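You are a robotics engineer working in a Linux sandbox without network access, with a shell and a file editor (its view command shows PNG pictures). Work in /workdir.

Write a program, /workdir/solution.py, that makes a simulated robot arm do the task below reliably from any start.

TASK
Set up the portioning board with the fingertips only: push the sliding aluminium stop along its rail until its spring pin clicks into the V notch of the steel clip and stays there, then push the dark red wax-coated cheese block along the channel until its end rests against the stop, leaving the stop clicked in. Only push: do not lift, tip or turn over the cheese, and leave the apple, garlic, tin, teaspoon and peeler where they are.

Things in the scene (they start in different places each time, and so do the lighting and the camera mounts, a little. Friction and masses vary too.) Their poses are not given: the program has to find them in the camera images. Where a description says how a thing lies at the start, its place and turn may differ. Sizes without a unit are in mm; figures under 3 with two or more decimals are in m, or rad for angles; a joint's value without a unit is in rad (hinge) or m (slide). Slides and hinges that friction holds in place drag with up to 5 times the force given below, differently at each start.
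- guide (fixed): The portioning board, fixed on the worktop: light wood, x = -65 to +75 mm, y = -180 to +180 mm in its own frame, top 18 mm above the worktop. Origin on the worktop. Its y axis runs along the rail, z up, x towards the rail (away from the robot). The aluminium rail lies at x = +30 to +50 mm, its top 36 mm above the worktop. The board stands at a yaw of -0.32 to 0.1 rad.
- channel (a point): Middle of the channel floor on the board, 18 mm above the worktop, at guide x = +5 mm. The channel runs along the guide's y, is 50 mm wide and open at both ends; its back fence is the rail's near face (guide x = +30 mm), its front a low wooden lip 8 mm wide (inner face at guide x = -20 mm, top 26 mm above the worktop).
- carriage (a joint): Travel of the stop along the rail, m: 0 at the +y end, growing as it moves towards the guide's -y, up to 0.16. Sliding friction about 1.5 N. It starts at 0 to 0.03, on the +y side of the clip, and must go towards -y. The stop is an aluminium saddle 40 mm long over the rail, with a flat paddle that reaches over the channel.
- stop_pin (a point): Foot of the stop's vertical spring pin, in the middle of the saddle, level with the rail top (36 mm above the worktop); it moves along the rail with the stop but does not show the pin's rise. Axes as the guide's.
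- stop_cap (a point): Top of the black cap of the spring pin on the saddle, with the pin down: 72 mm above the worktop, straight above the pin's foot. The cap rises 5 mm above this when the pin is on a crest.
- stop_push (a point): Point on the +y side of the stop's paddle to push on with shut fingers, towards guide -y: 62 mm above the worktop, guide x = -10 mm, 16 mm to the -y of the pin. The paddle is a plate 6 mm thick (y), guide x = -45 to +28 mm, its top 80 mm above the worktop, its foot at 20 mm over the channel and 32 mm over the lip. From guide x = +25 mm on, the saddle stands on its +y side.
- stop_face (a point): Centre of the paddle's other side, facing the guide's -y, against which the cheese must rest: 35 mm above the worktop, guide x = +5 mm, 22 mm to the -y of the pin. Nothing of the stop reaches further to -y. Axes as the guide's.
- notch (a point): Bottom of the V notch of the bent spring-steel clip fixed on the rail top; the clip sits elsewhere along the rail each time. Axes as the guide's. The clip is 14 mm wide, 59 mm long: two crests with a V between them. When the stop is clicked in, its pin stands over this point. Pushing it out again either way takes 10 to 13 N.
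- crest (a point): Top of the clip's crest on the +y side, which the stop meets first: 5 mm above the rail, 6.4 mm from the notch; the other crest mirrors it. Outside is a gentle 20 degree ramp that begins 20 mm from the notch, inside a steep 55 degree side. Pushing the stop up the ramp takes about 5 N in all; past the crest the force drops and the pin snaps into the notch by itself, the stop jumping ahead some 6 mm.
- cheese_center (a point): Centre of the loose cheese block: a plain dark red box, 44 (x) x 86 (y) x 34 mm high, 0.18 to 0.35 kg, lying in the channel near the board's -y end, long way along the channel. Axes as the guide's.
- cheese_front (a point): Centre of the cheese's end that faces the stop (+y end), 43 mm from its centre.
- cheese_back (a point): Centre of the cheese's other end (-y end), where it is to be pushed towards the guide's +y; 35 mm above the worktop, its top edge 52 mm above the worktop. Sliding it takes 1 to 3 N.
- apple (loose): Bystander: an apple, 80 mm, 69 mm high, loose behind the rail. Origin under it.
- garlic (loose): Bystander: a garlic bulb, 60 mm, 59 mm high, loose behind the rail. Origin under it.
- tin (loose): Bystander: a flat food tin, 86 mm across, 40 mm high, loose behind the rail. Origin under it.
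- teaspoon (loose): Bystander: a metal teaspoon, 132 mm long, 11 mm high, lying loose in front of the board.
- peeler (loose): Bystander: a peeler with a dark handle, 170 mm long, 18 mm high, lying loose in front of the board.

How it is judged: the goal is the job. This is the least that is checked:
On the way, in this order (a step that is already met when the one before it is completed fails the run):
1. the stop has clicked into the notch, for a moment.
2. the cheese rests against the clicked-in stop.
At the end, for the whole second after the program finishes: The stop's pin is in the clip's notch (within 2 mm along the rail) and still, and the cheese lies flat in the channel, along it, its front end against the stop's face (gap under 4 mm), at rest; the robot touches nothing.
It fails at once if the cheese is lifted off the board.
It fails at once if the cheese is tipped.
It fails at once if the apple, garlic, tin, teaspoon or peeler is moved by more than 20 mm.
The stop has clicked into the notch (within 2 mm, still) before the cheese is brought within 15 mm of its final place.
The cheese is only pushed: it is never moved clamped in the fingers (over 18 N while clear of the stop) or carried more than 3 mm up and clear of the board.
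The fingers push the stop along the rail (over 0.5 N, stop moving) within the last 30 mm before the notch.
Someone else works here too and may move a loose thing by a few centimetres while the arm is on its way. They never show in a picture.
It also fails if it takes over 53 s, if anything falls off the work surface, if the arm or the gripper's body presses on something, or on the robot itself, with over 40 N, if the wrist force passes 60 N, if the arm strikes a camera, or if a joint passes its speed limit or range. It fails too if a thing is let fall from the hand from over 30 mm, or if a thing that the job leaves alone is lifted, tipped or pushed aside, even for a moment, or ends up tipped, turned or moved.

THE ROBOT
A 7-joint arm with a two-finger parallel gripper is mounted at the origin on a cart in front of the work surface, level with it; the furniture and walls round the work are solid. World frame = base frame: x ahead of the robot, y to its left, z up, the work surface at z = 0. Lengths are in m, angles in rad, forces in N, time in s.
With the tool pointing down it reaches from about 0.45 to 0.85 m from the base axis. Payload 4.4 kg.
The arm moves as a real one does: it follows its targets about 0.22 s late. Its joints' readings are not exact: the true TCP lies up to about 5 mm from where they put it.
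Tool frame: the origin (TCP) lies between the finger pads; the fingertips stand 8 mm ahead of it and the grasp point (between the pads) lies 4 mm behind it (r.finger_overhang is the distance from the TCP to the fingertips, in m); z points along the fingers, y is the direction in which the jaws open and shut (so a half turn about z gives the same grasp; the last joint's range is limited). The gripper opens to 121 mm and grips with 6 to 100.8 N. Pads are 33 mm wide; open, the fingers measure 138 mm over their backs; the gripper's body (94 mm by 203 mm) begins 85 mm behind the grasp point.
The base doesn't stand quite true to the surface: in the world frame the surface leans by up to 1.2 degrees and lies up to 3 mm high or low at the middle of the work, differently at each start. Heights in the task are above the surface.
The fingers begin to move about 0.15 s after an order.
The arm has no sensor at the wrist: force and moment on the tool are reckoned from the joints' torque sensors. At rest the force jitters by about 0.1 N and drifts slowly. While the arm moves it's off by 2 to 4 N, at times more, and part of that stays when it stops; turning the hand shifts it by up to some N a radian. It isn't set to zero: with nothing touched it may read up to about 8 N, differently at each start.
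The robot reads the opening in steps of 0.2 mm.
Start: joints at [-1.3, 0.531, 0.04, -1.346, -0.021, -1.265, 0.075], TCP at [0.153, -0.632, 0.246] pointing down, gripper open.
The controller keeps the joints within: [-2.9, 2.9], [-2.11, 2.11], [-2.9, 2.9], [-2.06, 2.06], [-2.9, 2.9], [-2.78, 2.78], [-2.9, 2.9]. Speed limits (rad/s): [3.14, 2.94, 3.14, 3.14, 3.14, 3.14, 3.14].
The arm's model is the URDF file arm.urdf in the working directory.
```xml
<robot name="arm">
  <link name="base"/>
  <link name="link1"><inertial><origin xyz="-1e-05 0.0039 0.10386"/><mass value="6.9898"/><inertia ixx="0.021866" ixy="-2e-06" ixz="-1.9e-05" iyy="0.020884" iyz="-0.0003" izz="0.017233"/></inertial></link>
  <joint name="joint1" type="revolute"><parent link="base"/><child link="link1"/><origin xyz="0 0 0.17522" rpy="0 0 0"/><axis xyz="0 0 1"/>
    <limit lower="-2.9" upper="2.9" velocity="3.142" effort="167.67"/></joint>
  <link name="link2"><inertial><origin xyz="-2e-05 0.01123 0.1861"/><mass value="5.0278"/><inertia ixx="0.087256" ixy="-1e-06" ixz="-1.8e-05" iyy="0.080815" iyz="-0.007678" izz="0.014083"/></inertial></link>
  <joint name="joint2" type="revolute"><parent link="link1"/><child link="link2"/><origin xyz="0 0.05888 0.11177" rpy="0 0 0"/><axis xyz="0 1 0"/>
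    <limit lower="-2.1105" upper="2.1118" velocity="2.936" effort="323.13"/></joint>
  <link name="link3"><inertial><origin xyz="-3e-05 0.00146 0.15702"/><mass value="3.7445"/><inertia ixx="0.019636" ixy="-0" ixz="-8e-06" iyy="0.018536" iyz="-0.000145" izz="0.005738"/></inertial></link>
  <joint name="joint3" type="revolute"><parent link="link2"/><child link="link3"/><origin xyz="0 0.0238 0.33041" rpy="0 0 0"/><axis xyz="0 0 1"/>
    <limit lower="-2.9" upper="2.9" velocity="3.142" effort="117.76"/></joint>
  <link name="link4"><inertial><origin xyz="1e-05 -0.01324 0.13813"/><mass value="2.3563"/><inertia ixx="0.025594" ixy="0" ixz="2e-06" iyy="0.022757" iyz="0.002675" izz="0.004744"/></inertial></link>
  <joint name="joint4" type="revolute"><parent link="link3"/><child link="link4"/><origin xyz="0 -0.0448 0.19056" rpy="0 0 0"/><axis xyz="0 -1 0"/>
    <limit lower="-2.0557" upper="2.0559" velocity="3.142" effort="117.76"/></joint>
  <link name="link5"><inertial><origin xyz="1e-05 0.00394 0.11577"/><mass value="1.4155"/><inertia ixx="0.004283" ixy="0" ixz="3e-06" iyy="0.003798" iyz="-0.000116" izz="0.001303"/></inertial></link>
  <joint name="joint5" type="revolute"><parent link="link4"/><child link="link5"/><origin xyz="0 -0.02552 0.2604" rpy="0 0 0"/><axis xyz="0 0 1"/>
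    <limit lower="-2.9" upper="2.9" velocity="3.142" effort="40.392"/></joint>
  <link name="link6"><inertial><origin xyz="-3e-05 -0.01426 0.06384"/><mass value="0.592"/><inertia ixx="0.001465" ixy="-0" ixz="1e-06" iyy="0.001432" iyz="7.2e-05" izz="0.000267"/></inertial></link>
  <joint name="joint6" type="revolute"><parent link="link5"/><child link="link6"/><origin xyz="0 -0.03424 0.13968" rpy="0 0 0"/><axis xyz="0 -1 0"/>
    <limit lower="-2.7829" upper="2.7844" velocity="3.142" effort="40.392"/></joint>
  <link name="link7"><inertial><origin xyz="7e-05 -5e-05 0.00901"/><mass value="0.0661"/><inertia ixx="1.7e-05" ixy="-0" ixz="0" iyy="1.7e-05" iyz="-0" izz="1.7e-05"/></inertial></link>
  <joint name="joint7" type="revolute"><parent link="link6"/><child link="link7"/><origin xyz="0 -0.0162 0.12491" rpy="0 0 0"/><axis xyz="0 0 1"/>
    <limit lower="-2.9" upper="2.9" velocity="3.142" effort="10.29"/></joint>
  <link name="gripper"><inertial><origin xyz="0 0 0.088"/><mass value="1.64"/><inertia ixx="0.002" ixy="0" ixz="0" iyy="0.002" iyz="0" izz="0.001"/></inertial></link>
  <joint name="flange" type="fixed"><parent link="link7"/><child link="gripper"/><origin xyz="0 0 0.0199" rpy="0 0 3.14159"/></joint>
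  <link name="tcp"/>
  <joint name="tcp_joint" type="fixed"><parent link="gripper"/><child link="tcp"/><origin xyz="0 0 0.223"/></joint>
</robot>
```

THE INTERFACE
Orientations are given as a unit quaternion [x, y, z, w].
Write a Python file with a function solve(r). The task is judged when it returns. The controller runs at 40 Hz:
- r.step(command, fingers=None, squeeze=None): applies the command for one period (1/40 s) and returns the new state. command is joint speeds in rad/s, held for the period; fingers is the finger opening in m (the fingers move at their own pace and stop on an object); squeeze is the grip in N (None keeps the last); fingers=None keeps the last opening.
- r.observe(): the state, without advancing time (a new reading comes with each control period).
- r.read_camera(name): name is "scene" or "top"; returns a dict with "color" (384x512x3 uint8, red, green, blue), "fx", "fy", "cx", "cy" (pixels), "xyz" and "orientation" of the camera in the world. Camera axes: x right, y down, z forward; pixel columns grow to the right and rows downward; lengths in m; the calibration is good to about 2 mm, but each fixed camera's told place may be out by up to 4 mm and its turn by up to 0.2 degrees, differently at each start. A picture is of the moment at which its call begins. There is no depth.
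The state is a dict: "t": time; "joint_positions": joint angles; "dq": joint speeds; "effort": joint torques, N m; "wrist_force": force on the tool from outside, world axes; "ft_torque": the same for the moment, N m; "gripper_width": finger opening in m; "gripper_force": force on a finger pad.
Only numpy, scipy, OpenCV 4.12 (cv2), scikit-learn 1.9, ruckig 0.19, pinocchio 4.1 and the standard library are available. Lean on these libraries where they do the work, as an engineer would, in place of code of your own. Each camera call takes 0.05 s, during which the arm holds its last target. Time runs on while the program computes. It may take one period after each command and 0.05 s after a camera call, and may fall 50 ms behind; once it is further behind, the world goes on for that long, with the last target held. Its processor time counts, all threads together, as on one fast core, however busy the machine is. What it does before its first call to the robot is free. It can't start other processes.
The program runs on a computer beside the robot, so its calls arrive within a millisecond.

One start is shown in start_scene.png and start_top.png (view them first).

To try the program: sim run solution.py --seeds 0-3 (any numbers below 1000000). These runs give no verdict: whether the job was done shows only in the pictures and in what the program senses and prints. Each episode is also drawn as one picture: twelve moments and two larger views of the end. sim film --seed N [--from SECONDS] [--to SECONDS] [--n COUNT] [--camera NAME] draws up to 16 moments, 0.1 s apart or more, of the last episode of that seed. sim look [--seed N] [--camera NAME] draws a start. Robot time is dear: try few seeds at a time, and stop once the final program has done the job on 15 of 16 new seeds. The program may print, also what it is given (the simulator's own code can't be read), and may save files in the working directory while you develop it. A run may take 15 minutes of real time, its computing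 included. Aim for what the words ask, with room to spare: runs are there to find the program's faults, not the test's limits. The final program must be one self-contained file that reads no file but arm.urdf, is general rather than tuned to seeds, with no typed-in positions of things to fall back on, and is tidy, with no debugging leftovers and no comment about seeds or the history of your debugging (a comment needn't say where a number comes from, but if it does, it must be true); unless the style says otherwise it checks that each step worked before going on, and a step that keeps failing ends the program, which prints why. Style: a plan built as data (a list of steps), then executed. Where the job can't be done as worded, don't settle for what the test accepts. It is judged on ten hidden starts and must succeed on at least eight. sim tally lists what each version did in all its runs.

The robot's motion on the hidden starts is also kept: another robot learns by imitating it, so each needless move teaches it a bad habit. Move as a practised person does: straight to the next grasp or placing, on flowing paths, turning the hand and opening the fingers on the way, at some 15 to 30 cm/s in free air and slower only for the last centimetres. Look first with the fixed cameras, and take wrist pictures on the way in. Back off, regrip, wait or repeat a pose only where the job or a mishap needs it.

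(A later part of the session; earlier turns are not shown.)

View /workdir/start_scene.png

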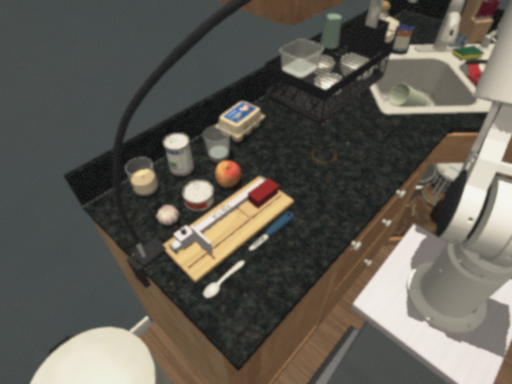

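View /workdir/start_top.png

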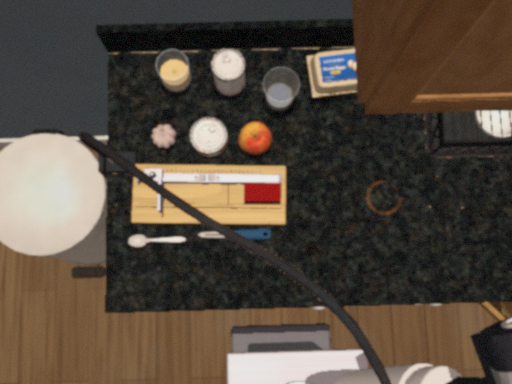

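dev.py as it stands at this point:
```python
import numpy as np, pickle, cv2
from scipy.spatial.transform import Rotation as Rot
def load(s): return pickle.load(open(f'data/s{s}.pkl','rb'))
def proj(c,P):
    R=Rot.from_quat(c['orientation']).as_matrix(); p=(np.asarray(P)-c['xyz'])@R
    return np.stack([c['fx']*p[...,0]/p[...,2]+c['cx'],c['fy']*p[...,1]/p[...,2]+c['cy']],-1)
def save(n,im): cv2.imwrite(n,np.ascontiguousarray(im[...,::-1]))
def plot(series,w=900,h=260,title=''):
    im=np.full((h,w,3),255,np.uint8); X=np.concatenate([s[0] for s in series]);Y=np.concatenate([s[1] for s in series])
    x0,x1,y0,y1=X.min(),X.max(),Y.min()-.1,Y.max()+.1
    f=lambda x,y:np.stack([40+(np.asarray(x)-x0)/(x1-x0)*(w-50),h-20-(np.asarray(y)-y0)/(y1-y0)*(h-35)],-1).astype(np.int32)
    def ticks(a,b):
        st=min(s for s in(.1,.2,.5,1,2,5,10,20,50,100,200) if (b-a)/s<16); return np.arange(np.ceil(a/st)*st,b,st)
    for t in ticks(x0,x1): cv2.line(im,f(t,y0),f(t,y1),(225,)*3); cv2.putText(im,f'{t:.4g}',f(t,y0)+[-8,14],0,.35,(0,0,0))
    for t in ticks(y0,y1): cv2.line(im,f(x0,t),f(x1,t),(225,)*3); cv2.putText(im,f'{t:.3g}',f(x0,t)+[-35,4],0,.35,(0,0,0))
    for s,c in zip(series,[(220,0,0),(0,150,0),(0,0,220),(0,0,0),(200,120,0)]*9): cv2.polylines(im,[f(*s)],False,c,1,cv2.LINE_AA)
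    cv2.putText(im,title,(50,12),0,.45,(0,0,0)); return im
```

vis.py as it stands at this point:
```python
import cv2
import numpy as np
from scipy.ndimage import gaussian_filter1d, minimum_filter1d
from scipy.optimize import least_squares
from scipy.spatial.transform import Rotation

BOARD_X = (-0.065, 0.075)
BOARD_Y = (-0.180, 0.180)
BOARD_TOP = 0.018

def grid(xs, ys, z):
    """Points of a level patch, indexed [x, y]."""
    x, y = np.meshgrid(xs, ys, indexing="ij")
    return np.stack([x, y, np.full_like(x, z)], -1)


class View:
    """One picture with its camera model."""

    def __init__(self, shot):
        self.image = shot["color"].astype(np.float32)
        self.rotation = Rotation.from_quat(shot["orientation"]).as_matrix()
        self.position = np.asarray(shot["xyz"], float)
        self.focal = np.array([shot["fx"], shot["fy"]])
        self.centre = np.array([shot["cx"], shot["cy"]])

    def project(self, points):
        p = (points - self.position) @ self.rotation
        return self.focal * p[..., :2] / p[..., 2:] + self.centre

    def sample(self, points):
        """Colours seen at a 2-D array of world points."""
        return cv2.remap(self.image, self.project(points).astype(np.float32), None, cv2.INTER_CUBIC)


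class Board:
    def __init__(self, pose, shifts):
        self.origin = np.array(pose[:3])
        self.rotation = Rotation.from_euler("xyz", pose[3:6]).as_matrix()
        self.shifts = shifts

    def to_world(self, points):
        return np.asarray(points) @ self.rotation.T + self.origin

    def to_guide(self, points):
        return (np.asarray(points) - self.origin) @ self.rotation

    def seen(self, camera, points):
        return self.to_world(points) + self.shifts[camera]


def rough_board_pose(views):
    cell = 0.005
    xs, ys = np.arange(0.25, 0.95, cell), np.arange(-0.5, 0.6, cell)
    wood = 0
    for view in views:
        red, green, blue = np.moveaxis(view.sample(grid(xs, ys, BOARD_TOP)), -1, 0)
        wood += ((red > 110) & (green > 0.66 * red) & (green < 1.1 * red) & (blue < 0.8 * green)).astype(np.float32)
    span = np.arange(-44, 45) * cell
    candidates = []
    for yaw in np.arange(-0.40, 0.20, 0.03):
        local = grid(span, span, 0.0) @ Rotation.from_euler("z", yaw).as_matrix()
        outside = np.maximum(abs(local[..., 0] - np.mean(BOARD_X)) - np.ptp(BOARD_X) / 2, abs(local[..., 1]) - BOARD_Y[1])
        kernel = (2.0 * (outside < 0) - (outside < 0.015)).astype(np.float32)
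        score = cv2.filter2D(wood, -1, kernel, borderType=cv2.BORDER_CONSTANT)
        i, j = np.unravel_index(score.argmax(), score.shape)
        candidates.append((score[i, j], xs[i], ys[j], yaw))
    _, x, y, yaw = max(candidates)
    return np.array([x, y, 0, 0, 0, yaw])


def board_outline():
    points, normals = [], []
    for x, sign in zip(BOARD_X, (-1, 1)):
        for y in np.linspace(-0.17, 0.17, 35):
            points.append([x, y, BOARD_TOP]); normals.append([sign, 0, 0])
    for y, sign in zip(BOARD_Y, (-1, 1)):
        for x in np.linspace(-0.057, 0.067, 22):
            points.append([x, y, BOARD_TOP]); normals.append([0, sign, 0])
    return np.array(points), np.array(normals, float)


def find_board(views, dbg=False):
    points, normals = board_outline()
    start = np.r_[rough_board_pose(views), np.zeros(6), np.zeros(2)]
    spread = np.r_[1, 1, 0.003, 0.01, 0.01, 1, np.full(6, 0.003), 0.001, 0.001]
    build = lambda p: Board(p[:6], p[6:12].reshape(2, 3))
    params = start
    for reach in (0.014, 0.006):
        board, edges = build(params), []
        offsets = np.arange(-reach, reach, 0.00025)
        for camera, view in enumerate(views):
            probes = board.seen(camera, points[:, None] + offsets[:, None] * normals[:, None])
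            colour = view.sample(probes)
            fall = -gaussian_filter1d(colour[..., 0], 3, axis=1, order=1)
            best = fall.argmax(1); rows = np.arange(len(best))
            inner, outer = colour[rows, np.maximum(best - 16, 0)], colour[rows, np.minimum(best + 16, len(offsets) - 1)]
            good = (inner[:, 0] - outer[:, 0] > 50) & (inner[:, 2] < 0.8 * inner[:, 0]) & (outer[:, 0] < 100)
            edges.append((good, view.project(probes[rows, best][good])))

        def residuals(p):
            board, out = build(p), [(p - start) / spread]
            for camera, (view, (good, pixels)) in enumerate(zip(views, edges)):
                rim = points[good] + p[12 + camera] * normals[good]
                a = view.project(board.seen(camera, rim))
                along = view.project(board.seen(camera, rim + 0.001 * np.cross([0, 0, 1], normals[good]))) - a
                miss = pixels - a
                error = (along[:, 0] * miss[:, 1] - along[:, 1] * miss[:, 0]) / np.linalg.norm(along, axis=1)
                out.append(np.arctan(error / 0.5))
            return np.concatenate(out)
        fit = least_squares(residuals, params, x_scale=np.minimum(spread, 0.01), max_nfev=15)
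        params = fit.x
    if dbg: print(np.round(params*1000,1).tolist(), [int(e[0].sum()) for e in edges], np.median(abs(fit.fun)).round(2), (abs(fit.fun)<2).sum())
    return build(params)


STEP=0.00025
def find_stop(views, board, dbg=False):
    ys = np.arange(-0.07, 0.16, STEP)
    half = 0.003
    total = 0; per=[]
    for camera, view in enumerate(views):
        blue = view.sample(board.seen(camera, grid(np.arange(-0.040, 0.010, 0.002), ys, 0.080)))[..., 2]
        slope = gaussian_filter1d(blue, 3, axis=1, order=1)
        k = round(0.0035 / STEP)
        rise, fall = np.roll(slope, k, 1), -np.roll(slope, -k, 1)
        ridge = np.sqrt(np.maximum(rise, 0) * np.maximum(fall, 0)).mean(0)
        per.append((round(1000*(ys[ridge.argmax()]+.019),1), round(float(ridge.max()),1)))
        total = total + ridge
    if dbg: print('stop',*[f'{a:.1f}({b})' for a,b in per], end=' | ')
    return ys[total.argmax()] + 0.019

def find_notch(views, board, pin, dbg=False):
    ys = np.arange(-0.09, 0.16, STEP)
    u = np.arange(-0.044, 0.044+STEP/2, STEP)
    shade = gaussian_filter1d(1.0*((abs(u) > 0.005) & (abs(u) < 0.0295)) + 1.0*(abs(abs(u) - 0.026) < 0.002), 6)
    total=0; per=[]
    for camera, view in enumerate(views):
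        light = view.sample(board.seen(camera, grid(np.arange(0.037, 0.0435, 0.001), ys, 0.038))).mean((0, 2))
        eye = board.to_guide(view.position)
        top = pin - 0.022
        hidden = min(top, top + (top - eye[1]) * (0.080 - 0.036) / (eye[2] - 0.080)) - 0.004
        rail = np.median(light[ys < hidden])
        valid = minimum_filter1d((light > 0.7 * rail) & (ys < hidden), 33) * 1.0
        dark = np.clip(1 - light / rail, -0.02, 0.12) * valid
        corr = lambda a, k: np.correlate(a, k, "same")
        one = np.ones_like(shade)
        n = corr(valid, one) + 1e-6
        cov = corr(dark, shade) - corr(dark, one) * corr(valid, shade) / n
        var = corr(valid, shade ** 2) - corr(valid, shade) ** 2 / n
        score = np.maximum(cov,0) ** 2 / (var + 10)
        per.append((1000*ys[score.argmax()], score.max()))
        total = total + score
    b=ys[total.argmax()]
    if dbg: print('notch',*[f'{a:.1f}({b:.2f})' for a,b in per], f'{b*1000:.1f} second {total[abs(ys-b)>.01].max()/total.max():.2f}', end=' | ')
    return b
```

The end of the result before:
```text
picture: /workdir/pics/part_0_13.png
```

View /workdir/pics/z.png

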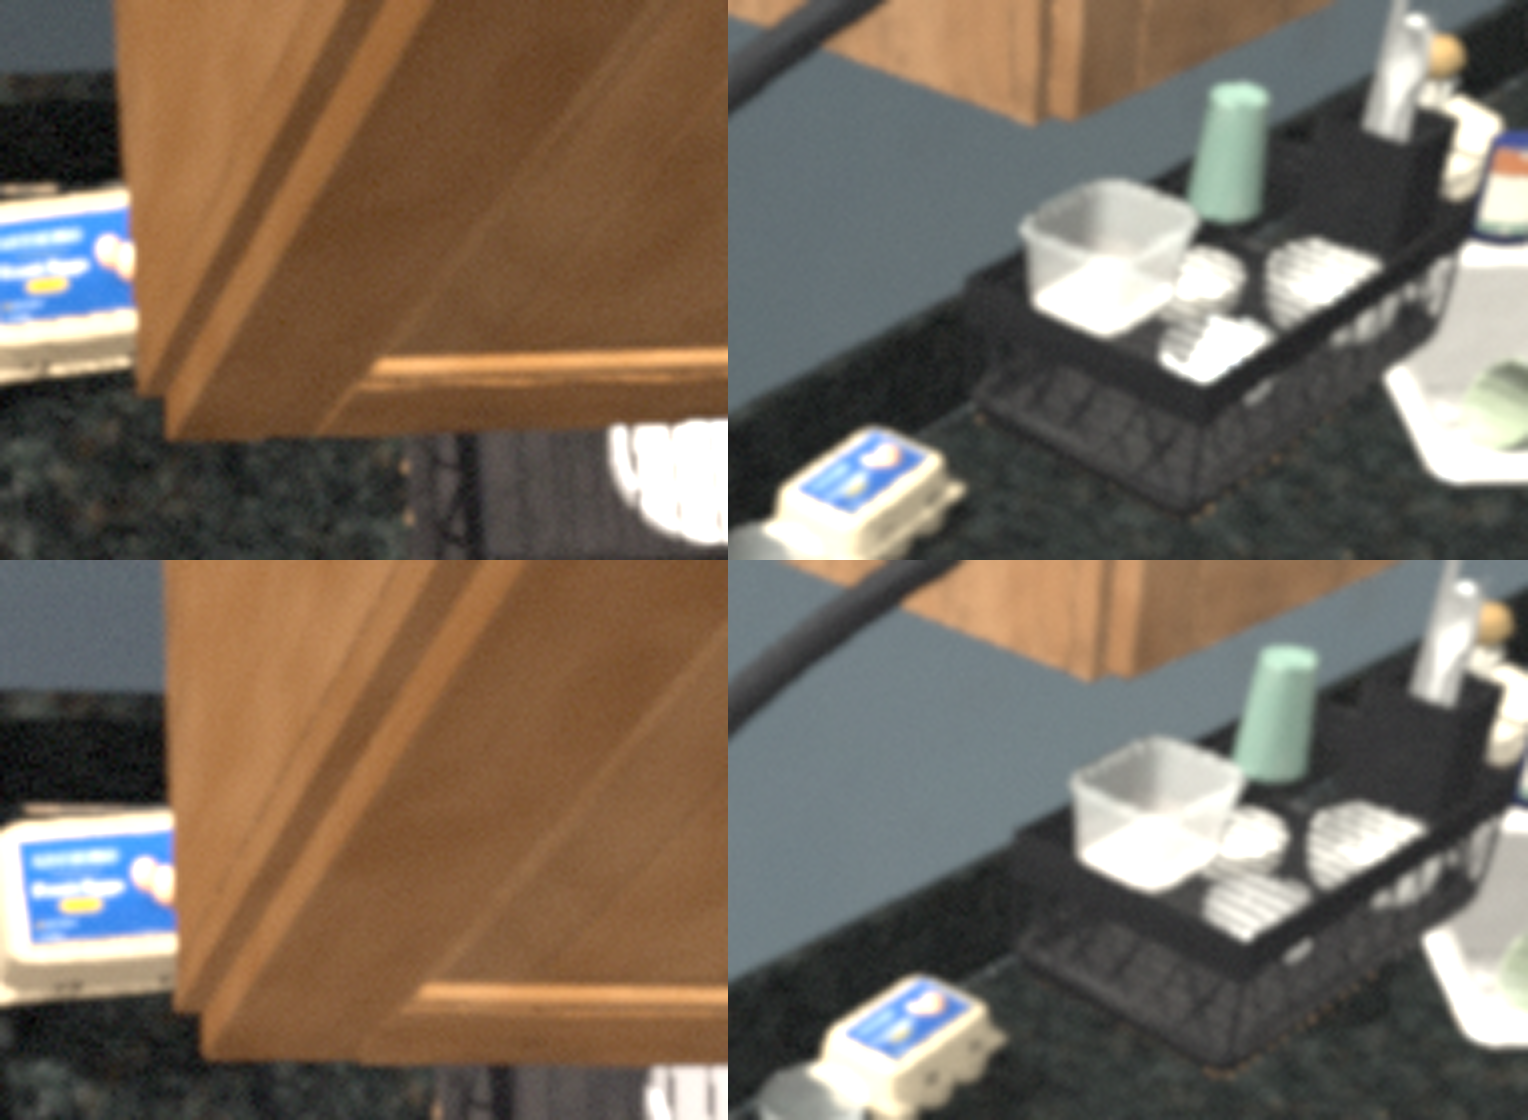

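```bash
cd /workdir; python - <<'E'
from vis import *
from dev import load
def ray(v,uv): d=v.rotation@np.r_[(np.array(uv)-v.centre)/v.focal,1]; return v.position,d/np.linalg.norm(d)
def tri(s,a,b):
    vs=[View(load(s)[n][0]) for n in('top','scene')]; A=0;B=0
    for v,uv in zip(vs,(a,b)):
        o,d=ray(v,uv); M=np.eye(3)-np.outer(d,d); A=A+M;B=B+M@o
    P=np.linalg.solve(A,B); print(P.round(3),vs[0].project(P)-a)
tri(2,(330+170/4,442/4),(200+(1080-728)/4,122/4))
tri(11,(330+206/4,(1060-560)/4),(200+(1135-728)/4,(678-560)/4))
v=View(load(2)['scene'][0])
for uv,z in(((200+(1195-728)/4,512/4),0),):
    o,d=ray(v,uv); print('rack',o+d*(z-o[2])/d[2])
E
```

```text
[ 0.574 -0.109  0.422] [0.99895352 1.41586768]
[ 0.565 -0.097  0.433] [-0.05608962 -0.08995541]
rack [ 0.59766024 -0.34663912  0.        ]
```

```bash
cd /workdir; cat > solution.py <<'E'
"""Set up the portioning board: click the stop into its notch, then push the cheese against it.

The fixed cameras give the board, the stop, the clip and the cheese. Both pushes are made with the
edge of the shut fingers and end on feel: the force drops as the pin passes the clip's crest, and
rises as the cheese meets the stop. Lengths are in m and, unless named world, in the guide's frame.
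"""
from collections import Counter, namedtuple

import cv2
import numpy as np
import pinocchio as pin
from scipy.ndimage import gaussian_filter1d, minimum_filter1d
from scipy.optimize import least_squares
from scipy.spatial.transform import Rotation, Slerp

# The board and what is on it.
BOARD_X = (-0.065, 0.075)
BOARD_Y = (-0.180, 0.180)
BOARD_TOP = 0.018
CHANNEL_X = 0.005
RAIL_X = 0.040
RAIL_TOP = 0.036
PADDLE_TOP = 0.080
PIN_TO_PUSH = 0.016
PIN_TO_FACE = 0.022
CREST_TO_NOTCH = 0.0064
CLIP_HALF_LENGTH = 0.0295
CLIP_RIVETS = 0.026
CHEESE_LENGTH = 0.086
CHEESE_TOP = 0.052

# The robot.
PERIOD = 1 / 40
FINGER_HALF_WIDTH = 0.0165
WRIST_TO_TCP = 0.368
FLANGE_TO_CONTACT = 0.215
WRIST_RADIUS = 0.495  # from the base axis: clear of the elbow's limit and of the wall cabinet
JOINT_SPEED_LIMIT = 2.0
SQUEEZE = 8.0

# The motion. Lanes are the TCP's (x, z) while it pushes.
STOP_LANE = (-0.010, 0.063)
CHEESE_LANE = (CHANNEL_X, 0.041)
OVER_PADDLE = 0.115
OVER_CHEESE = 0.090
RUN_UP = 0.020
FREE_SPEED = 0.30
NEAR_SPEED = 0.18
LOWER_SPEED = 0.10
TOUCH_SPEED = 0.05
PUSH_SPEED = 0.08
CLICK_SPEED = 0.012
SEAT_SPEED = 0.008
ACCELERATION = 0.6
PUSH_ACCELERATION = 0.15

BUMP_FORCE = 12.0
STOP_FORCE_LIMIT = 22.0
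CHEESE_FORCE_LIMIT = 9.0
SEAT_FORCE = 2.5
SEEN_TOLERANCE = 0.005
ATTEMPTS = 3

CAMERAS = ("top", "scene")
SCAN_STEP = 0.00025


class StepFailed(Exception):
    """A step of the plan did not have its intended result."""


# ---------------------------------------------------------------- seeing

def grid(xs, ys, z):
    """Points of a level patch, indexed [x, y]."""
    x, y = np.meshgrid(xs, ys, indexing="ij")
    return np.stack([x, y, np.full_like(x, z)], -1)


class View:
    """One picture with its camera model."""

    def __init__(self, name, shot):
        self.name = name
        self.image = shot["color"].astype(np.float32)
        self.rotation = Rotation.from_quat(shot["orientation"]).as_matrix()
        self.position = np.asarray(shot["xyz"], float)
        self.focal = np.array([shot["fx"], shot["fy"]])
        self.centre = np.array([shot["cx"], shot["cy"]])

    def project(self, points):
        local = (points - self.position) @ self.rotation
        return self.focal * local[..., :2] / local[..., 2:] + self.centre

    def sample(self, points):
        """Colours seen at a 2-D array of world points."""
        return cv2.remap(self.image, self.project(points).astype(np.float32), None, cv2.INTER_CUBIC)


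class Board:
    """The guide's frame, with the shift by which each camera's calibration sees it displaced."""

    def __init__(self, params):
        self.origin = params[:3]
        self.rotation = Rotation.from_euler("xyz", params[3:6]).as_matrix()
        self.shifts = dict(zip(CAMERAS, params[6:12].reshape(2, 3)))

    def to_world(self, points):
        return np.asarray(points) @ self.rotation.T + self.origin

    def to_guide(self, points):
        return (np.asarray(points) - self.origin) @ self.rotation

    def as_seen(self, view, points):
        return self.to_world(points) + self.shifts[view.name]

    def colours(self, view, points):
        return view.sample(self.as_seen(view, points))


def rough_board_pose(views):
    """World pose of the board-sized rectangle that best covers light wood and nothing more."""
    cell = 0.005
    xs, ys = np.arange(0.25, 0.95, cell), np.arange(-0.5, 0.6, cell)
    wood = np.zeros((len(xs), len(ys)), np.float32)
    for view in views:
        red, green, blue = np.moveaxis(view.sample(grid(xs, ys, BOARD_TOP)), -1, 0)
        wood += (red > 110) & (green > 0.66 * red) & (green < 1.1 * red) & (blue < 0.8 * green)
    span = np.arange(-44, 45) * cell
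    candidates = []
    for yaw in np.arange(-0.40, 0.20, 0.03):
        local = grid(span, span, 0.0) @ Rotation.from_euler("z", yaw).as_matrix()
        outside = np.maximum(abs(local[..., 0] - np.mean(BOARD_X)) - np.ptp(BOARD_X) / 2,
                             abs(local[..., 1]) - BOARD_Y[1])
        kernel = (2.0 * (outside < 0) - (outside < 0.015)).astype(np.float32)
        score = cv2.filter2D(wood, -1, kernel, borderType=cv2.BORDER_CONSTANT)
        i, j = np.unravel_index(score.argmax(), score.shape)
        candidates.append((score[i, j], xs[i], ys[j], yaw))
    _, x, y, yaw = max(candidates)
    return np.array([x, y, 0.0, 0.0, 0.0, yaw])


def board_outline():
    """Points round the board's top and their outward normals."""
    sides = [([x, y, BOARD_TOP], [sign, 0, 0])
             for x, sign in zip(BOARD_X, (-1, 1)) for y in np.linspace(*BOARD_Y, 37)[1:-1]]
    ends = [([x, y, BOARD_TOP], [0, sign, 0])
            for y, sign in zip(BOARD_Y, (-1, 1)) for x in np.linspace(*BOARD_X, 24)[1:-1]]
    points, normals = zip(*sides, *ends)
    return np.array(points), np.array(normals, float)


def board_edges(view, board, reach):
    """Outline points at which wood gives way to dark worktop, their normals and the edge's pixels."""
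    points, normals = board_outline()
    offsets = np.arange(-reach, reach, SCAN_STEP)
    probes = board.as_seen(view, points[:, None] + offsets[:, None] * normals[:, None])
    colour = view.sample(probes)
    rows = np.arange(len(points))
    edge = gaussian_filter1d(colour[..., 0], 3, axis=1, order=1).argmin(1)
    inner = colour[rows, np.maximum(edge - 16, 0)]
    outer = colour[rows, np.minimum(edge + 16, len(offsets) - 1)]
    good = (inner[:, 0] - outer[:, 0] > 50) & (inner[:, 2] < 0.8 * inner[:, 0]) & (outer[:, 0] < 100)
    return points[good], normals[good], view.project(probes[rows, edge][good])


def find_board(views):
    """Fit the board's pose, each camera's shift and its blur of the outline to both pictures."""
    prior = np.r_[rough_board_pose(views), np.zeros(8)]
    spread = np.r_[1, 1, 0.003, 0.01, 0.01, 1, np.full(6, 0.003), 0.001, 0.001]

    def residuals(params, edges):
        board, terms = Board(params), [(params - prior) / spread]
        for view, blur, (points, normals, pixels) in zip(views, params[12:], edges):
            rim = points + blur * normals
            here = view.project(board.as_seen(view, rim))
            along = view.project(board.as_seen(view, rim + 0.001 * np.cross([0, 0, 1], normals))) - here
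            miss = pixels - here
            error = (along[:, 0] * miss[:, 1] - along[:, 1] * miss[:, 0]) / np.linalg.norm(along, axis=1)
            terms.append(np.arctan(error / 0.5))
        return np.concatenate(terms)

    params = prior
    for reach in (0.014, 0.006):
        edges = [board_edges(view, Board(params), reach) for view in views]
        fit = least_squares(residuals, params, args=(edges,), x_scale=np.minimum(spread, 0.01), max_nfev=15)
        params = fit.x
    if np.sum(abs(fit.fun[len(params):]) < 1) < 90:
        raise StepFailed("the board's outline is not to be seen")
    return Board(params)


def find_pin(views, board):
    """The y of the stop's pin, from the bright top edge of the paddle."""
    ys = np.arange(-0.06, 0.15, SCAN_STEP)
    half_stripe = round(0.0035 / SCAN_STEP)
    ridge = np.zeros_like(ys)
    for view in views:
        blue = board.colours(view, grid(np.arange(-0.040, 0.010, 0.002), ys, PADDLE_TOP))[..., 2]
        slope = gaussian_filter1d(blue, 3, axis=1, order=1)
        rise, fall = np.roll(slope, half_stripe, 1), -np.roll(slope, -half_stripe, 1)
        ridge += np.sqrt(np.maximum(rise, 0) * np.maximum(fall, 0)).mean(0)
    if ridge.max() < 1.0:
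        raise StepFailed("the stop is not to be seen")
    return ys[ridge.argmax()] + (PIN_TO_PUSH + PIN_TO_FACE) / 2


def find_notch(views, board, pin_y):
    """The y of the notch: matches the clip's dull ramps and rivets on the unhidden part of the rail."""
    ys = np.arange(-0.09, 0.16, SCAN_STEP)
    away = abs(np.arange(-176, 177)) * SCAN_STEP
    pattern = gaussian_filter1d(1.0 * ((away > 0.005) & (away < CLIP_HALF_LENGTH))
                                + 1.0 * (abs(away - CLIP_RIVETS) < 0.002), 6)
    window = np.ones_like(pattern)
    face = pin_y - PIN_TO_FACE
    score = np.zeros_like(ys)

    def correlate(signal, kernel):
        return np.correlate(signal, kernel, "same")

    for view in views:
        strip = grid(RAIL_X + np.linspace(-0.003, 0.003, 7), ys, RAIL_TOP + 0.002)
        light = board.colours(view, strip).mean((0, 2))
        eye = board.to_guide(view.position)
        parallax = (face - eye[1]) * (PADDLE_TOP - RAIL_TOP) / (eye[2] - PADDLE_TOP)
        clear = ys < face + min(parallax, 0) - 0.004
        rail = np.median(light[clear])
        valid = minimum_filter1d(clear & (light > 0.7 * rail), 33).astype(float)
        dark = np.clip(1 - light / rail, -0.02, 0.12) * valid
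        mean_pattern = correlate(valid, pattern) / (correlate(valid, window) + 1e-6)
        covariance = correlate(dark, pattern) - correlate(dark, window) * mean_pattern
        variance = correlate(valid, pattern ** 2) - correlate(valid, pattern) * mean_pattern
        score += np.maximum(covariance, 0) ** 2 / (variance + 10)
    if score.max() < 0.05:
        raise StepFailed("the clip is not to be seen")
    return ys[score.argmax()]


def find_cheese_back(view, board):
    """The y of the cheese's back end, where the red of its top begins. Both cameras stand to its +y."""
    step = 0.0005
    ys = np.arange(-0.24, 0.10, step)
    colour = board.colours(view, grid(CHANNEL_X + np.linspace(-0.012, 0.012, 9), ys, CHEESE_TOP))
    red, green = colour[..., 0], colour[..., 1]
    cheese = np.mean((red > 1.7 * green) & (red > 45), 0)
    body, gap = round((CHEESE_LENGTH - 0.010) / step), round(0.010 / step)
    score = np.correlate(cheese, np.r_[np.full(gap, -0.5 / gap), np.full(body, 1 / body)], "valid")
    if score.max() < 0.6:
        raise StepFailed("the cheese is not to be seen in the channel")
    return ys[score.argmax() + gap]


# ---------------------------------------------------------------- moving

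Waypoint = namedtuple("Waypoint", "point speed blend", defaults=(0.0,))


def rounded_path(start, waypoints):
    """Dense points from start through the waypoints, corners rounded, and the speed allowed at each."""
    corners = [np.asarray(start)] + [np.asarray(w.point, float) for w in waypoints]
    u = np.linspace(0, 1, 60)[1:, None]
    points, speeds = [corners[0][None]], [[waypoints[0].speed]]
    for i, waypoint in enumerate(waypoints, 1):
        here, corner = points[-1][-1], corners[i]
        if i == len(waypoints):
            points.append(here + u * (corner - here))
            speeds.append(np.full(len(u), waypoint.speed))
            break
        back, ahead = here - corner, corners[i + 1] - corner
        entry = corner + back * min(1.0, waypoint.blend / max(np.linalg.norm(back), 1e-9))
        leave = corner + ahead * min(0.7, waypoint.blend / max(np.linalg.norm(ahead), 1e-9))
        points += [here + u * (entry - here), (1 - u) ** 2 * entry + 2 * u * (1 - u) * corner + u ** 2 * leave]
        speeds += [np.full(len(u), waypoint.speed), np.linspace(waypoint.speed, waypoints[i].speed, len(u))]
    points, speeds = np.concatenate(points), np.concatenate(speeds)
    distinct = np.r_[True, np.linalg.norm(np.diff(points, axis=0), axis=1) > 1e-7]
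    return points[distinct], speeds[distinct]


def timed_path(start, waypoints, start_speed, end_speed):
    """One point per control period along the rounded path, within the acceleration limit."""
    points, speed = rounded_path(start, waypoints)
    chords = np.diff(points, axis=0)
    length = np.linalg.norm(chords, axis=1)
    bend = np.linalg.norm(np.diff(chords / length[:, None], axis=0), axis=1) * 2 / (length[1:] + length[:-1])
    speed[1:-1] = np.minimum(speed[1:-1], np.sqrt(ACCELERATION / np.maximum(bend, 1e-6)))
    speed[0], speed[-1] = start_speed, end_speed
    gain = 2 * ACCELERATION * np.r_[0, np.cumsum(length)]
    rising = np.minimum.accumulate(speed ** 2 - gain) + gain
    falling = np.minimum.accumulate((speed ** 2 + gain)[::-1])[::-1] - gain
    speed = np.sqrt(np.maximum(np.minimum(rising, falling), 0))
    times = np.r_[0, np.cumsum(2 * length / (speed[1:] + speed[:-1]))]
    ticks = np.linspace(0, times[-1], max(round(times[-1] / PERIOD), 1) + 1)[1:]
    leg = np.clip(np.searchsorted(times, ticks) - 1, 0, len(length) - 1)
    elapsed = ticks - times[leg]
    run = elapsed * (speed[leg] + 0.5 * elapsed * np.diff(speed)[leg] / np.diff(times)[leg])
    return points[leg] + chords[leg] * (run / length[leg])[:, None]


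class Arm:
    """Cartesian control of the shut hand in the guide's frame."""

    MOVING_JOINTS = [0, 1, 3, 4, 5, 6]

    def __init__(self, robot, model, board):
        self.robot, self.board = robot, board
        self.model, self.data, self.frame = model, model.createData(), model.getFrameId("tcp")
        self.state = robot.observe()
        self.joints = np.array(self.state["joint_positions"])
        self.target, self.rotation = self.pose(self.joints)
        self.speed = 0.0

    def pose(self, joints):
        pin.framesForwardKinematics(self.model, self.data, np.asarray(joints))
        tcp = self.data.oMf[self.frame]
        return self.board.to_guide(tcp.translation), self.board.rotation.T @ tcp.rotation

    @property
    def position(self):
        return self.pose(self.state["joint_positions"])[0]

    @property
    def force(self):
        return self.state["wrist_force"] @ self.board.rotation

    @property
    def force_along_rail(self):
        """Force on the fingertips along y: the mean of the force read and what the moment implies."""
        moment = self.state["ft_torque"] @ self.board.rotation
        return (self.force[1] + moment @ np.cross(self.rotation[:, 2], [0, 1, 0]) / FLANGE_TO_CONTACT) / 2

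    def step(self, target):
        """Command one period towards a TCP target, with the hand at self.rotation."""
        joints = self.joints.copy()
        for _ in range(3):
            position, rotation = self.pose(joints)
            error = np.array([target - position, pin.log3(self.rotation @ rotation.T)]) @ self.board.rotation.T
            jacobian = pin.computeFrameJacobian(self.model, self.data, joints, self.frame, pin.LOCAL_WORLD_ALIGNED)
            joints[self.MOVING_JOINTS] += np.linalg.solve(jacobian[:, self.MOVING_JOINTS], error.ravel())
        if np.any(joints < self.model.lowerPositionLimit) or np.any(joints > self.model.upperPositionLimit):
            raise StepFailed("the path leaves the joints' range")
        command = (joints - self.joints) / PERIOD
        command /= max(1.0, abs(command).max() / JOINT_SPEED_LIMIT)
        self.state = self.robot.step(command, fingers=0.0, squeeze=SQUEEZE)
        self.joints += command * PERIOD
        self.target = np.array(target)

    def hold(self, seconds):
        self.speed = 0.0
        for _ in range(round(seconds / PERIOD)):
            self.step(self.target)

    def halt(self):
        """Give up the lead that the target has over the hand, so that the hand goes no further."""
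        self.speed = 0.0
        self.step(self.position)

    def glide(self, waypoints, end_speed=0.0, rotation=None):
        """Follow a flowing path, turning the hand on the way; gives way if it meets something."""
        path = timed_path(self.target, waypoints, self.speed, end_speed)
        turn = Slerp([0, 1], Rotation.from_matrix([self.rotation, self.rotation if rotation is None else rotation]))
        share = np.minimum(np.linspace(0, 1 / 0.7, len(path) + 1)[1:], 1)
        usual = self.force
        for point, self.rotation in zip(path, turn(share ** 2 * (3 - 2 * share)).as_matrix()):
            self.step(point)
            if np.linalg.norm(self.force - usual) > BUMP_FORCE and self.force[2] > usual[2]:
                self.halt()
                raise StepFailed("the hand met something on its way")
            usual = usual + 0.03 * (self.force - usual)
        self.speed = end_speed

    def push(self, direction, slow_from, slow_speed, end):
        """Advance along y up to end, slowly beyond slow_from; yields the hand's y and the resistance."""
        while direction * (end - self.target[1]) > 0:
            room = max(direction * (slow_from - self.target[1]), 0)
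            self.speed = min(PUSH_SPEED, self.speed + PUSH_ACCELERATION * PERIOD,
                             np.sqrt(slow_speed ** 2 + 2 * PUSH_ACCELERATION * room))
            self.step(self.target + [0, direction * self.speed * PERIOD, 0])
            yield self.position[1], -direction * self.force_along_rail


# ---------------------------------------------------------------- the job

def in_lane(lane, y, z=None):
    return np.array([lane[0], y, lane[1] if z is None else z])


class Job:
    """What is known of the scene, and the steps that the plan is made of."""

    def __init__(self, robot):
        self.robot = robot
        self.model = pin.buildModelFromUrdf("arm.urdf")
        self.board = self.arm = None
        self.pin_y = self.notch_y = self.cheese_y = None
        self.seated_y = None  # the hand's y when it touches the clicked-in stop

    def view(self, name):
        return View(name, self.robot.read_camera(name))

    def survey(self):
        views = [self.view(name) for name in CAMERAS]
        self.board = find_board(views)
        self.pin_y = find_pin(views, self.board)
        self.notch_y = find_notch(views, self.board, self.pin_y)
        self.cheese_y = find_cheese_back(views[1], self.board)
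        self.arm = Arm(self.robot, self.model, self.board)

    def pushing_rotation(self):
        """Fingers edge-on to the rail, leaning across it so that the wrist passes at WRIST_RADIUS."""
        reach = CHANNEL_X - self.board.to_guide(np.zeros(3))[0]
        lean = np.arcsin((WRIST_RADIUS - reach) / WRIST_TO_TCP)
        return Rotation.from_euler("y", lean).as_matrix() @ np.array([[0, -1, 0], [-1, 0, 0], [0, 0, -1]])

    def swing_corner(self, rotation):
        """Corner of the swing in from the side, which keeps the hand in front of the wall cabinet."""
        lean_offset = WRIST_TO_TCP * (self.board.rotation @ rotation)[0, 2]
        return self.board.to_guide([0.47 + 0.7 * lean_offset, -0.30, 0.17])

    def reach_behind_stop(self):
        arm, rotation = self.arm, self.pushing_rotation()
        touch = self.pin_y - PIN_TO_PUSH + FINGER_HALF_WIDTH
        if arm.target[1] < 2 * BOARD_Y[0]:
            way_in = Waypoint(self.swing_corner(rotation), FREE_SPEED, 0.30)
        else:
            way_in = Waypoint([*arm.target[:2], OVER_PADDLE + 0.001], NEAR_SPEED, 0.02)
        arm.glide([way_in,
                   Waypoint(in_lane(STOP_LANE, touch + RUN_UP, OVER_PADDLE), FREE_SPEED, 0.035),
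                   Waypoint(in_lane(STOP_LANE, touch + RUN_UP), LOWER_SPEED, 0.012),
                   Waypoint(in_lane(STOP_LANE, touch + RUN_UP / 2), TOUCH_SPEED)], TOUCH_SPEED, rotation)

    def click_stop(self):
        """Push up the ramp until the resistance falls away, then follow the stop into the notch."""
        arm = self.arm
        expected = self.notch_y - PIN_TO_PUSH + FINGER_HALF_WIDTH
        free = -(-arm.force_along_rail)
        ys, forces = [], []
        for y, force in arm.push(-1, expected + 0.016, CLICK_SPEED, expected - 0.014):
            ys.append(y)
            forces.append(force)
            if force - free > STOP_FORCE_LIMIT:
                arm.halt()
                raise StepFailed("the stop is jammed")
            if y < expected + 0.015 and self.past_crest(np.array(ys), np.array(forces)):
                break
        else:
            arm.halt()
            raise StepFailed("no click was felt at the clip")
        self.seated_y = y - CREST_TO_NOTCH + 0.0015
        for _ in arm.push(-1, y, CLICK_SPEED, self.seated_y):
            pass
        arm.target[1] = self.seated_y
        arm.hold(0.2)

    @staticmethod
    def past_crest(ys, forces):
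        """Whether the resistance has fallen well below what it was over the last stretch."""
        behind = ys - ys[-1]
        ramp = forces[(behind > 0.001) & (behind < 0.010)]
        return len(ramp) > 5 and forces[-2:].max() < np.median(ramp) - 3.0

    def cross_to_cheese(self):
        y = self.arm.target[1] + 0.010
        self.arm.glide([Waypoint(in_lane(STOP_LANE, y, STOP_LANE[1] + 0.005), LOWER_SPEED, 0.008),
                        Waypoint(in_lane(STOP_LANE, y, OVER_PADDLE + 0.005), NEAR_SPEED, 0.025),
                        Waypoint(in_lane(CHEESE_LANE, y - 0.07, OVER_PADDLE), NEAR_SPEED, 0.04),
                        Waypoint(in_lane(CHEESE_LANE, self.cheese_y - 0.015, OVER_CHEESE), NEAR_SPEED)], LOWER_SPEED)

    def check_stop(self):
        """Look again: the stop must be in the notch, and the cheese may have been moved meanwhile."""
        view = self.view("scene")
        self.pin_y = find_pin([view], self.board)
        self.cheese_y = find_cheese_back(view, self.board)
        if abs(self.pin_y - self.notch_y) > SEEN_TOLERANCE:
            raise StepFailed(f"the stop is {1000 * (self.pin_y - self.notch_y):+.0f} mm from the notch")

    def reach_behind_cheese(self):
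        touch = self.cheese_y - FINGER_HALF_WIDTH
        behind = min(touch - RUN_UP, self.arm.target[1] - 0.008)
        self.arm.glide([Waypoint(in_lane(CHEESE_LANE, behind, OVER_CHEESE - 0.005), NEAR_SPEED, 0.02),
                        Waypoint(in_lane(CHEESE_LANE, behind), LOWER_SPEED, 0.012),
                        Waypoint(in_lane(CHEESE_LANE, touch - RUN_UP / 2), TOUCH_SPEED)], TOUCH_SPEED)

    def seat_cheese(self):
        """Push until the resistance rises above that of sliding, well short of unclicking the stop."""
        arm = self.arm
        expected = self.seated_y - (PIN_TO_FACE - PIN_TO_PUSH) - CHEESE_LENGTH - 2 * FINGER_HALF_WIDTH
        ys, forces = [], []
        for y, force in arm.push(+1, expected - 0.004, SEAT_SPEED, expected + 0.016):
            ys.append(y)
            forces.append(force)
            if force - np.median(forces) > CHEESE_FORCE_LIMIT:
                arm.halt()
                raise StepFailed("the cheese is jammed")
            if y > expected - 0.006 and self.against_stop(np.array(ys), np.array(forces)):
                arm.halt()
                return
        arm.halt()
        raise StepFailed("the cheese was not felt to meet the stop")

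    @staticmethod
    def against_stop(ys, forces):
        behind = ys[-1] - ys
        sliding = forces[(behind > 0.002) & (behind < 0.020)]
        return len(sliding) > 3 and forces[-2:].min() > np.median(sliding) + SEAT_FORCE

    def withdraw(self):
        y = self.arm.target[1]
        self.arm.glide([Waypoint(in_lane(CHEESE_LANE, y - 0.020), LOWER_SPEED, 0.014),
                        Waypoint(in_lane(CHEESE_LANE, y - 0.040, OVER_CHEESE), NEAR_SPEED)])
        self.arm.hold(0.2)

    def check_result(self):
        self.check_stop()
        gap = self.pin_y - PIN_TO_FACE - CHEESE_LENGTH - self.cheese_y
        if gap > SEEN_TOLERANCE:
            raise StepFailed(f"the cheese is {1000 * gap:.0f} mm short of the stop")


Step = namedtuple("Step", "name action")

PLAN = [
    Step("survey the board", Job.survey),
    Step("reach behind the stop", Job.reach_behind_stop),
    Step("push the stop until it clicks", Job.click_stop),
    Step("cross over to the cheese", Job.cross_to_cheese),
    Step("check the stop", Job.check_stop),
    Step("reach behind the cheese", Job.reach_behind_cheese),
    Step("push the cheese against the stop", Job.seat_cheese),
    Step("withdraw", Job.withdraw),
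    Step("check the result", Job.check_result),
]


def solve(r):
    job = Job(r)
    for step in PLAN:
        try:
            step.action(job)
        except StepFailed as why:
            print(f"could not {step.name}: {why}")
            return
E
cat > offline.py <<'E'
import solution as S, numpy as np, pinocchio as pin, itertools
from dev import load
class Fake:
    def __init__(s): s.q=np.array([-1.3, 0.531, 0.04, -1.346, -0.021, -1.265, 0.075]); s.Q=[]
    def observe(s): return dict(joint_positions=s.q.copy(),wrist_force=np.zeros(3),ft_torque=np.zeros(3))
    def step(s,c,**k): s.q=s.q+c/40; s.Q.append(s.q); return s.observe()
def dist(P,lo,hi): return np.linalg.norm(np.maximum(np.maximum(lo-P,P-hi),0),axis=-1).min()
box=np.array(list(itertools.product((-.047,.047),np.linspace(-.102,.102,5),(-.089,-.15,-.21))))
for x,y,yaw in itertools.product((.42,.48,.55),(.05,.2),(-.32,.1)):
    r=Fake(); j=S.Job(r); j.board=S.Board(np.r_[x,y,0,0,0,yaw,np.zeros(8)]); j.arm=S.Arm(r,j.model,j.board)
    j.pin_y=.136; j.notch_y=0; j.cheese_y=-.19
    try:
        j.reach_behind_stop(); n=len(r.Q); list(j.arm.push(-1,.016,.012,0)); j.arm.hold(.2); j.cross_to_cheese(); j.reach_behind_cheese(); list(j.arm.push(1,-.08,.012,-.07)); j.arm.halt(); j.withdraw()
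    except S.StepFailed as e: print('FAIL',e,r.q.round(2)); n=0
    Q=np.array(r.Q); m=j.model; D=m.createData(); c=[];g=[]
    for q in Q:
        pin.framesForwardKinematics(m,D,q); W=D.oMi[6]; T=D.oMf[j.arm.frame]
        c.append(dist(W.translation+np.linspace(-.09,.09,5)[:,None]*W.rotation[:,1],np.array([.565,-2,.42]),np.array([1,-.095,2]))-.05)
        P=box@T.rotation.T+T.translation
        g.append((dist(P,np.array([.565,-2,.42]),np.array([1,-.095,2])),dist(P,np.array([.59,-2,0]),np.array([1,-.33,.2])),P[:,2].min()))
    print(x,y,yaw,'t',n/40,len(Q)/40,'q4',Q[:,3].min().round(2),'q7',Q[:,6].min().round(2),Q[:,6].max().round(2),'v',abs(np.diff(Q,axis=0)).max()*40//.01/100,'cab',round(min(c),3),np.min(g,0).round(3))
for s in range(16):
    d=load(s); vs=[S.View(n,d[n][0]) for n in S.CAMERAS]; b=S.find_board(vs)
    print(s,[round(1e3*S.find_cheese_back(v,b),1) for v in vs],end='; ')
E
python offline.py
```

```text
0.42 0.05 -0.32 t 3.95 13.625 q4 -2.02 q7 0.08 2.15 v 0.89 cab -0.022 [0.076 0.107 0.096]
0.42 0.05 0.1 t 3.95 13.625 q4 -2.03 q7 0.08 1.93 v 0.71 cab -0.009 [0.073 0.111 0.11 ]
0.42 0.2 -0.32 t 4.425 14.1 q4 -1.98 q7 0.08 2.28 v 0.88 cab -0.035 [0.088 0.125 0.079]
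0.42 0.2 0.1 t 4.475 14.15 q4 -2.01 q7 0.08 2.17 v 0.69 cab 0.01 [0.065 0.11  0.115]
0.48 0.05 -0.32 t 4.025 13.7 q4 -2.01 q7 0.08 2.23 v 0.86 cab -0.02 [0.055 0.087 0.115]
0.48 0.05 0.1 t 4.025 13.7 q4 -2.03 q7 0.08 1.98 v 0.67 cab -0.014 [0.051 0.093 0.128]
0.48 0.2 -0.32 t 4.5 14.175 q4 -1.97 q7 0.08 2.35 v 0.85 cab -0.032 [0.066 0.101 0.1  ]
0.48 0.2 0.1 t 4.55 14.225 q4 -2.01 q7 0.08 2.25 v 0.7 cab 0.011 [0.045 0.092 0.128]
0.55 0.05 -0.32 t 4.15 13.825 q4 -2.01 q7 0.08 2.35 v 0.85 cab -0.017 [0.037 0.075 0.125]
0.55 0.05 0.1 t 4.15 13.825 q4 -2.04 q7 0.08 2.1 v 0.8 cab -0.028 [0.032 0.084 0.111]
0.55 0.2 -0.32 t 4.6 14.275 q4 -1.95 q7 0.08 2.44 v 0.83 cab -0.028 [0.046 0.082 0.121]
0.55 0.2 0.1 t 4.65 14.325 q4 -2.04 q7 0.08 2.42 v 0.89 cab 0.012 [0.027 0.084 0.107]
0 [np.float64(-144.5), np.float64(-142.0)]; 1 [np.float64(-166.5), np.float64(-171.0)]; 2 [np.float64(-152.0), np.float64(-150.5)]; 3 [np.float64(-164.0), np.float64(-169.0)]; 4 [np.float64(-152.5), np.float64(-153.5)]; 5 [np.float64(-140.5), np.float64(-141.5)]; 6 [np.float64(-163.5), np.float64(-168.5)]; 7 [np.float64(-154.5), np.float64(-158.5)]; 8 [np.float64(-154.0), np.float64(-157.5)]; 9 [np.float64(-155.5), np.float64(-161.0)]; 10 [np.float64(-141.0), np.float64(-141.5)]; 11 [np.float64(-151.5), np.float64(-152.0)]; 12 [np.float64(-144.0), np.float64(-144.5)]; 13 [np.float64(-140.5), np.float64(-141.5)]; 14 [np.float64(-152.5), np.float64(-156.0)]; 15 [np.float64(-140.0), np.float64(-141.5)];
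```

```bash
cd /workdir; python - <<'E'
s=open('solution.py').read()
s=s.replace('''    return ys[score.argmax() + gap]
''','''    rough = ys[score.argmax() + gap]
    reddening = gaussian_filter1d((red - green).mean(0), 3, order=1)
    return ys[np.argmax(reddening * (abs(ys - rough) < 0.010))]
''')
s=s.replace("[0.47 + 0.7 * lean_offset, -0.30, 0.17]","[0.43 + 0.7 * lean_offset, -0.22, 0.25]").replace("FREE_SPEED, 0.30)","FREE_SPEED, 0.35)")
open('solution.py','w').write(s)
s=open('offline.py').read()
s=s.replace("np.linspace(-.09,.09,5)","np.linspace(-.02,.11,5)").replace("]))-.05)","]))-.045)").replace("round(min(c),3)","round(min(c),3),np.argmin(c)/40").replace("round(1e3*S.find_cheese_back(v,b),1)","round(1e3*float(S.find_cheese_back(v,b)),1)")
open('offline.py','w').write(s)
E
python offline.py
```

```text
0.42 0.05 -0.32 t 3.9 13.575 q4 -2.02 q7 0.08 2.15 v 0.93 cab 0.026 8.425 [0.048 0.123 0.096]
0.42 0.05 0.1 t 3.875 13.55 q4 -2.03 q7 0.08 1.93 v 0.76 cab -0.004 9.375 [0.058 0.122 0.11 ]
0.42 0.2 -0.32 t 4.375 14.05 q4 -1.98 q7 0.08 2.28 v 0.91 cab 0.024 2.4 [0.061 0.19  0.079]
0.42 0.2 0.1 t 4.375 14.05 q4 -2.01 q7 0.08 2.17 v 0.76 cab 0.052 9.975 [0.055 0.185 0.115]
0.48 0.05 -0.32 t 3.975 13.65 q4 -2.01 q7 0.08 2.23 v 0.92 cab 0.025 13.25 [0.022 0.111 0.115]
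0.48 0.05 0.1 t 3.95 13.625 q4 -2.03 q7 0.08 1.98 v 0.73 cab -0.013 9.475 [0.033 0.116 0.128]
0.48 0.2 -0.32 t 4.45 14.125 q4 -1.97 q7 0.08 2.35 v 0.9 cab 0.029 9.975 [0.034 0.175 0.1  ]
0.48 0.2 0.1 t 4.45 14.125 q4 -2.01 q7 0.08 2.25 v 0.76 cab 0.047 10.075 [0.035 0.173 0.128]
0.55 0.05 -0.32 t 4.1 13.775 q4 -2.01 q7 0.08 2.35 v 0.92 cab 0.025 8.85 [0.    0.092 0.125]
0.55 0.05 0.1 t 4.05 13.725 q4 -2.04 q7 0.08 2.1 v 0.79 cab -0.025 9.7 [0.01  0.109 0.111]
0.55 0.2 -0.32 t 4.525 14.2 q4 -1.95 q7 0.08 2.44 v 0.9 cab 0.038 10.05 [0.011 0.162 0.121]
0.55 0.2 0.1 t 4.55 14.225 q4 -2.04 q7 0.08 2.42 v 0.86 cab 0.042 10.1 [0.017 0.165 0.107]
0 [-143.5, -142.0]; 1 [-165.5, -169.0]; 2 [-151.0, -150.0]; 3 [-163.5, -168.0]; 4 [-152.0, -155.5]; 5 [-140.0, -141.0]; 6 [-164.0, -167.5]; 7 [-154.5, -157.0]; 8 [-154.0, -157.0]; 9 [-155.0, -158.5]; 10 [-141.0, -141.5]; 11 [-150.5, -151.5]; 12 [-143.5, -144.0]; 13 [-141.0, -140.5]; 14 [-151.5, -155.0]; 15 [-140.5, -140.5];
```

```bash
cd /workdir; python - <<'E'
import re
s=open('solution.py').read()
def rep(a,b):
    global s
    assert a in s,a
    s=s.replace(a,b)
rep('''        self.target, self.rotation = self.pose(self.joints)
        self.speed = 0.0
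''','''        self.target, self.rotation = self.pose(self.joints)
        self.turn_left = pin.log3(self.rotation @ self.pushing_rotation(self.target).T)
        self.speed = 0.0

    def pushing_rotation(self, point):
        """Fingers edge-on to the rail, leaning across it to keep the wrist near WRIST_RADIUS.

        The board may lie too close to reach with an upright hand, and the cabinet hangs over its -y end.
        """
        base = self.board.to_guide(np.zeros(3))
        aside = np.clip(point[1] - base[1], -0.25, 0)
        across = np.clip(point[0], STOP_LANE[0], CHEESE_LANE[0]) - base[0]
        lean = np.arcsin((np.sqrt(WRIST_RADIUS ** 2 - aside ** 2) - across) / WRIST_TO_TCP)
        return pin.exp3(np.array([0, lean, 0])) @ np.array([[0, -1, 0], [-1, 0, 0], [0, 0, -1]])
''')
rep('''        """Command one period towards a TCP target, with the hand at self.rotation."""
''','''        """Command one period towards a TCP target."""
        self.rotation = pin.exp3(self.turn_left) @ self.pushing_rotation(target)
''')
rep("end_speed=0.0, rotation=None):","end_speed=0.0):")
rep('''        turn = Slerp([0, 1], Rotation.from_matrix([self.rotation, self.rotation if rotation is None else rotation]))
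        share = np.minimum(np.linspace(0, 1 / 0.7, len(path) + 1)[1:], 1)
''','''        share = np.linspace(1, 0, len(path) + 1)[1:, None]
        turns = self.turn_left * share ** 2 * (3 - 2 * share)
''')
rep("self.rotation in zip(path, turn(share ** 2 * (3 - 2 * share)).as_matrix())","self.turn_left in zip(path, turns)")
rep("Rotation, Slerp","Rotation")
a=s.index("    def pushing_rotation(self):"); b=s.index("    def reach_behind_stop")
s=s[:a]+s[b:]
rep("arm, rotation = self.arm, self.pushing_rotation()","arm = self.arm")
rep("self.swing_corner(rotation)","self.board.to_guide(SWING_CORNER)")
rep("TOUCH_SPEED, rotation)","TOUCH_SPEED)")
rep("STOP_LANE = (","SWING_CORNER = (0.43, -0.24, 0.19)  # world: the way in bends here, in front of the wall cabinet\nSTOP_LANE = (")
open('solution.py','w').write(s)
s=open('offline.py').read()
s=s[:s.index('for s in range(16)')].replace("Q[:,3].min().round(2),","Q[:,3].min().round(3),Q[:,3].argmin()/40,").replace("(.05,.2),(-.32,.1)","(.05,.2),(-.32,-.1,.1)")
open('offline.py','w').write(s)
E
python offline.py
```

```text
0.42 0.05 -0.32 t 3.95 13.625 q4 -2.018 9.8 q7 0.08 2.11 v 1.28 cab 0.001 2.375 [0.058 0.115 0.096]
0.42 0.05 -0.1 t 3.95 13.625 q4 -2.018 9.825 q7 0.08 2.03 v 1.13 cab 0.033 8.65 [0.06  0.117 0.107]
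0.42 0.05 0.1 t 3.925 13.6 q4 -2.016 10.7 q7 0.08 1.91 v 1.07 cab 0.032 8.7 [0.064 0.123 0.111]
0.42 0.2 -0.32 t 4.45 14.125 q4 -1.984 10.225 q7 0.08 2.25 v 1.18 cab -0.021 2.35 [0.061 0.114 0.079]
0.42 0.2 -0.1 t 4.45 14.125 q4 -2.01 10.275 q7 0.08 2.21 v 1.12 cab 0.035 2.325 [0.057 0.137 0.102]
0.42 0.2 0.1 t 4.425 14.1 q4 -2.012 10.275 q7 0.08 2.14 v 1.09 cab 0.055 10.05 [0.059 0.15  0.115]
0.48 0.05 -0.32 t 4.0 13.675 q4 -2.01 9.85 q7 0.08 2.19 v 1.2 cab 0.014 2.4 [0.05  0.111 0.115]
0.48 0.05 -0.1 t 3.975 13.65 q4 -2.01 10.3 q7 0.08 2.09 v 1.17 cab 0.033 8.7 [0.051 0.102 0.125]
0.48 0.05 0.1 t 3.95 13.625 q4 -2.019 1.875 q7 0.08 1.95 v 1.11 cab 0.026 9.6 [0.054 0.117 0.117]
0.48 0.2 -0.32 t 4.475 14.15 q4 -1.966 10.25 q7 0.08 2.32 v 1.26 cab -0.001 2.375 [0.052 0.117 0.1  ]
0.48 0.2 -0.1 t 4.475 14.15 q4 -2.006 10.3 q7 0.08 2.27 v 1.15 cab 0.034 2.35 [0.05  0.135 0.121]
0.48 0.2 0.1 t 4.45 14.125 q4 -2.025 1.85 q7 0.08 2.21 v 1.15 cab 0.051 10.075 [0.051 0.151 0.127]
0.55 0.05 -0.32 t 4.075 13.75 q4 -2.011 10.0 q7 0.08 2.31 v 1.22 cab 0.015 2.425 [0.042 0.092 0.125]
0.55 0.05 -0.1 t 4.05 13.725 q4 -2.017 11.625 q7 0.08 2.22 v 1.24 cab 0.03 9.675 [0.041 0.099 0.11 ]
0.55 0.05 0.1 t 4.025 13.7 q4 -2.046 1.9 q7 0.08 2.04 v 1.19 cab -0.006 9.75 [0.044 0.109 0.093]
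0.55 0.2 -0.32 t 4.55 14.225 q4 -1.953 10.325 q7 0.08 2.4 v 1.18 cab 0.015 2.4 [0.043 0.114 0.121]
0.55 0.2 -0.1 t 4.525 14.2 q4 -2.013 10.375 q7 0.08 2.38 v 1.2 cab 0.049 2.375 [0.04  0.136 0.119]
0.55 0.2 0.1 t 4.5 14.175 q4 -2.047 1.9 q7 0.08 2.34 v 1.22 cab 0.047 10.05 [0.041 0.153 0.105]
```

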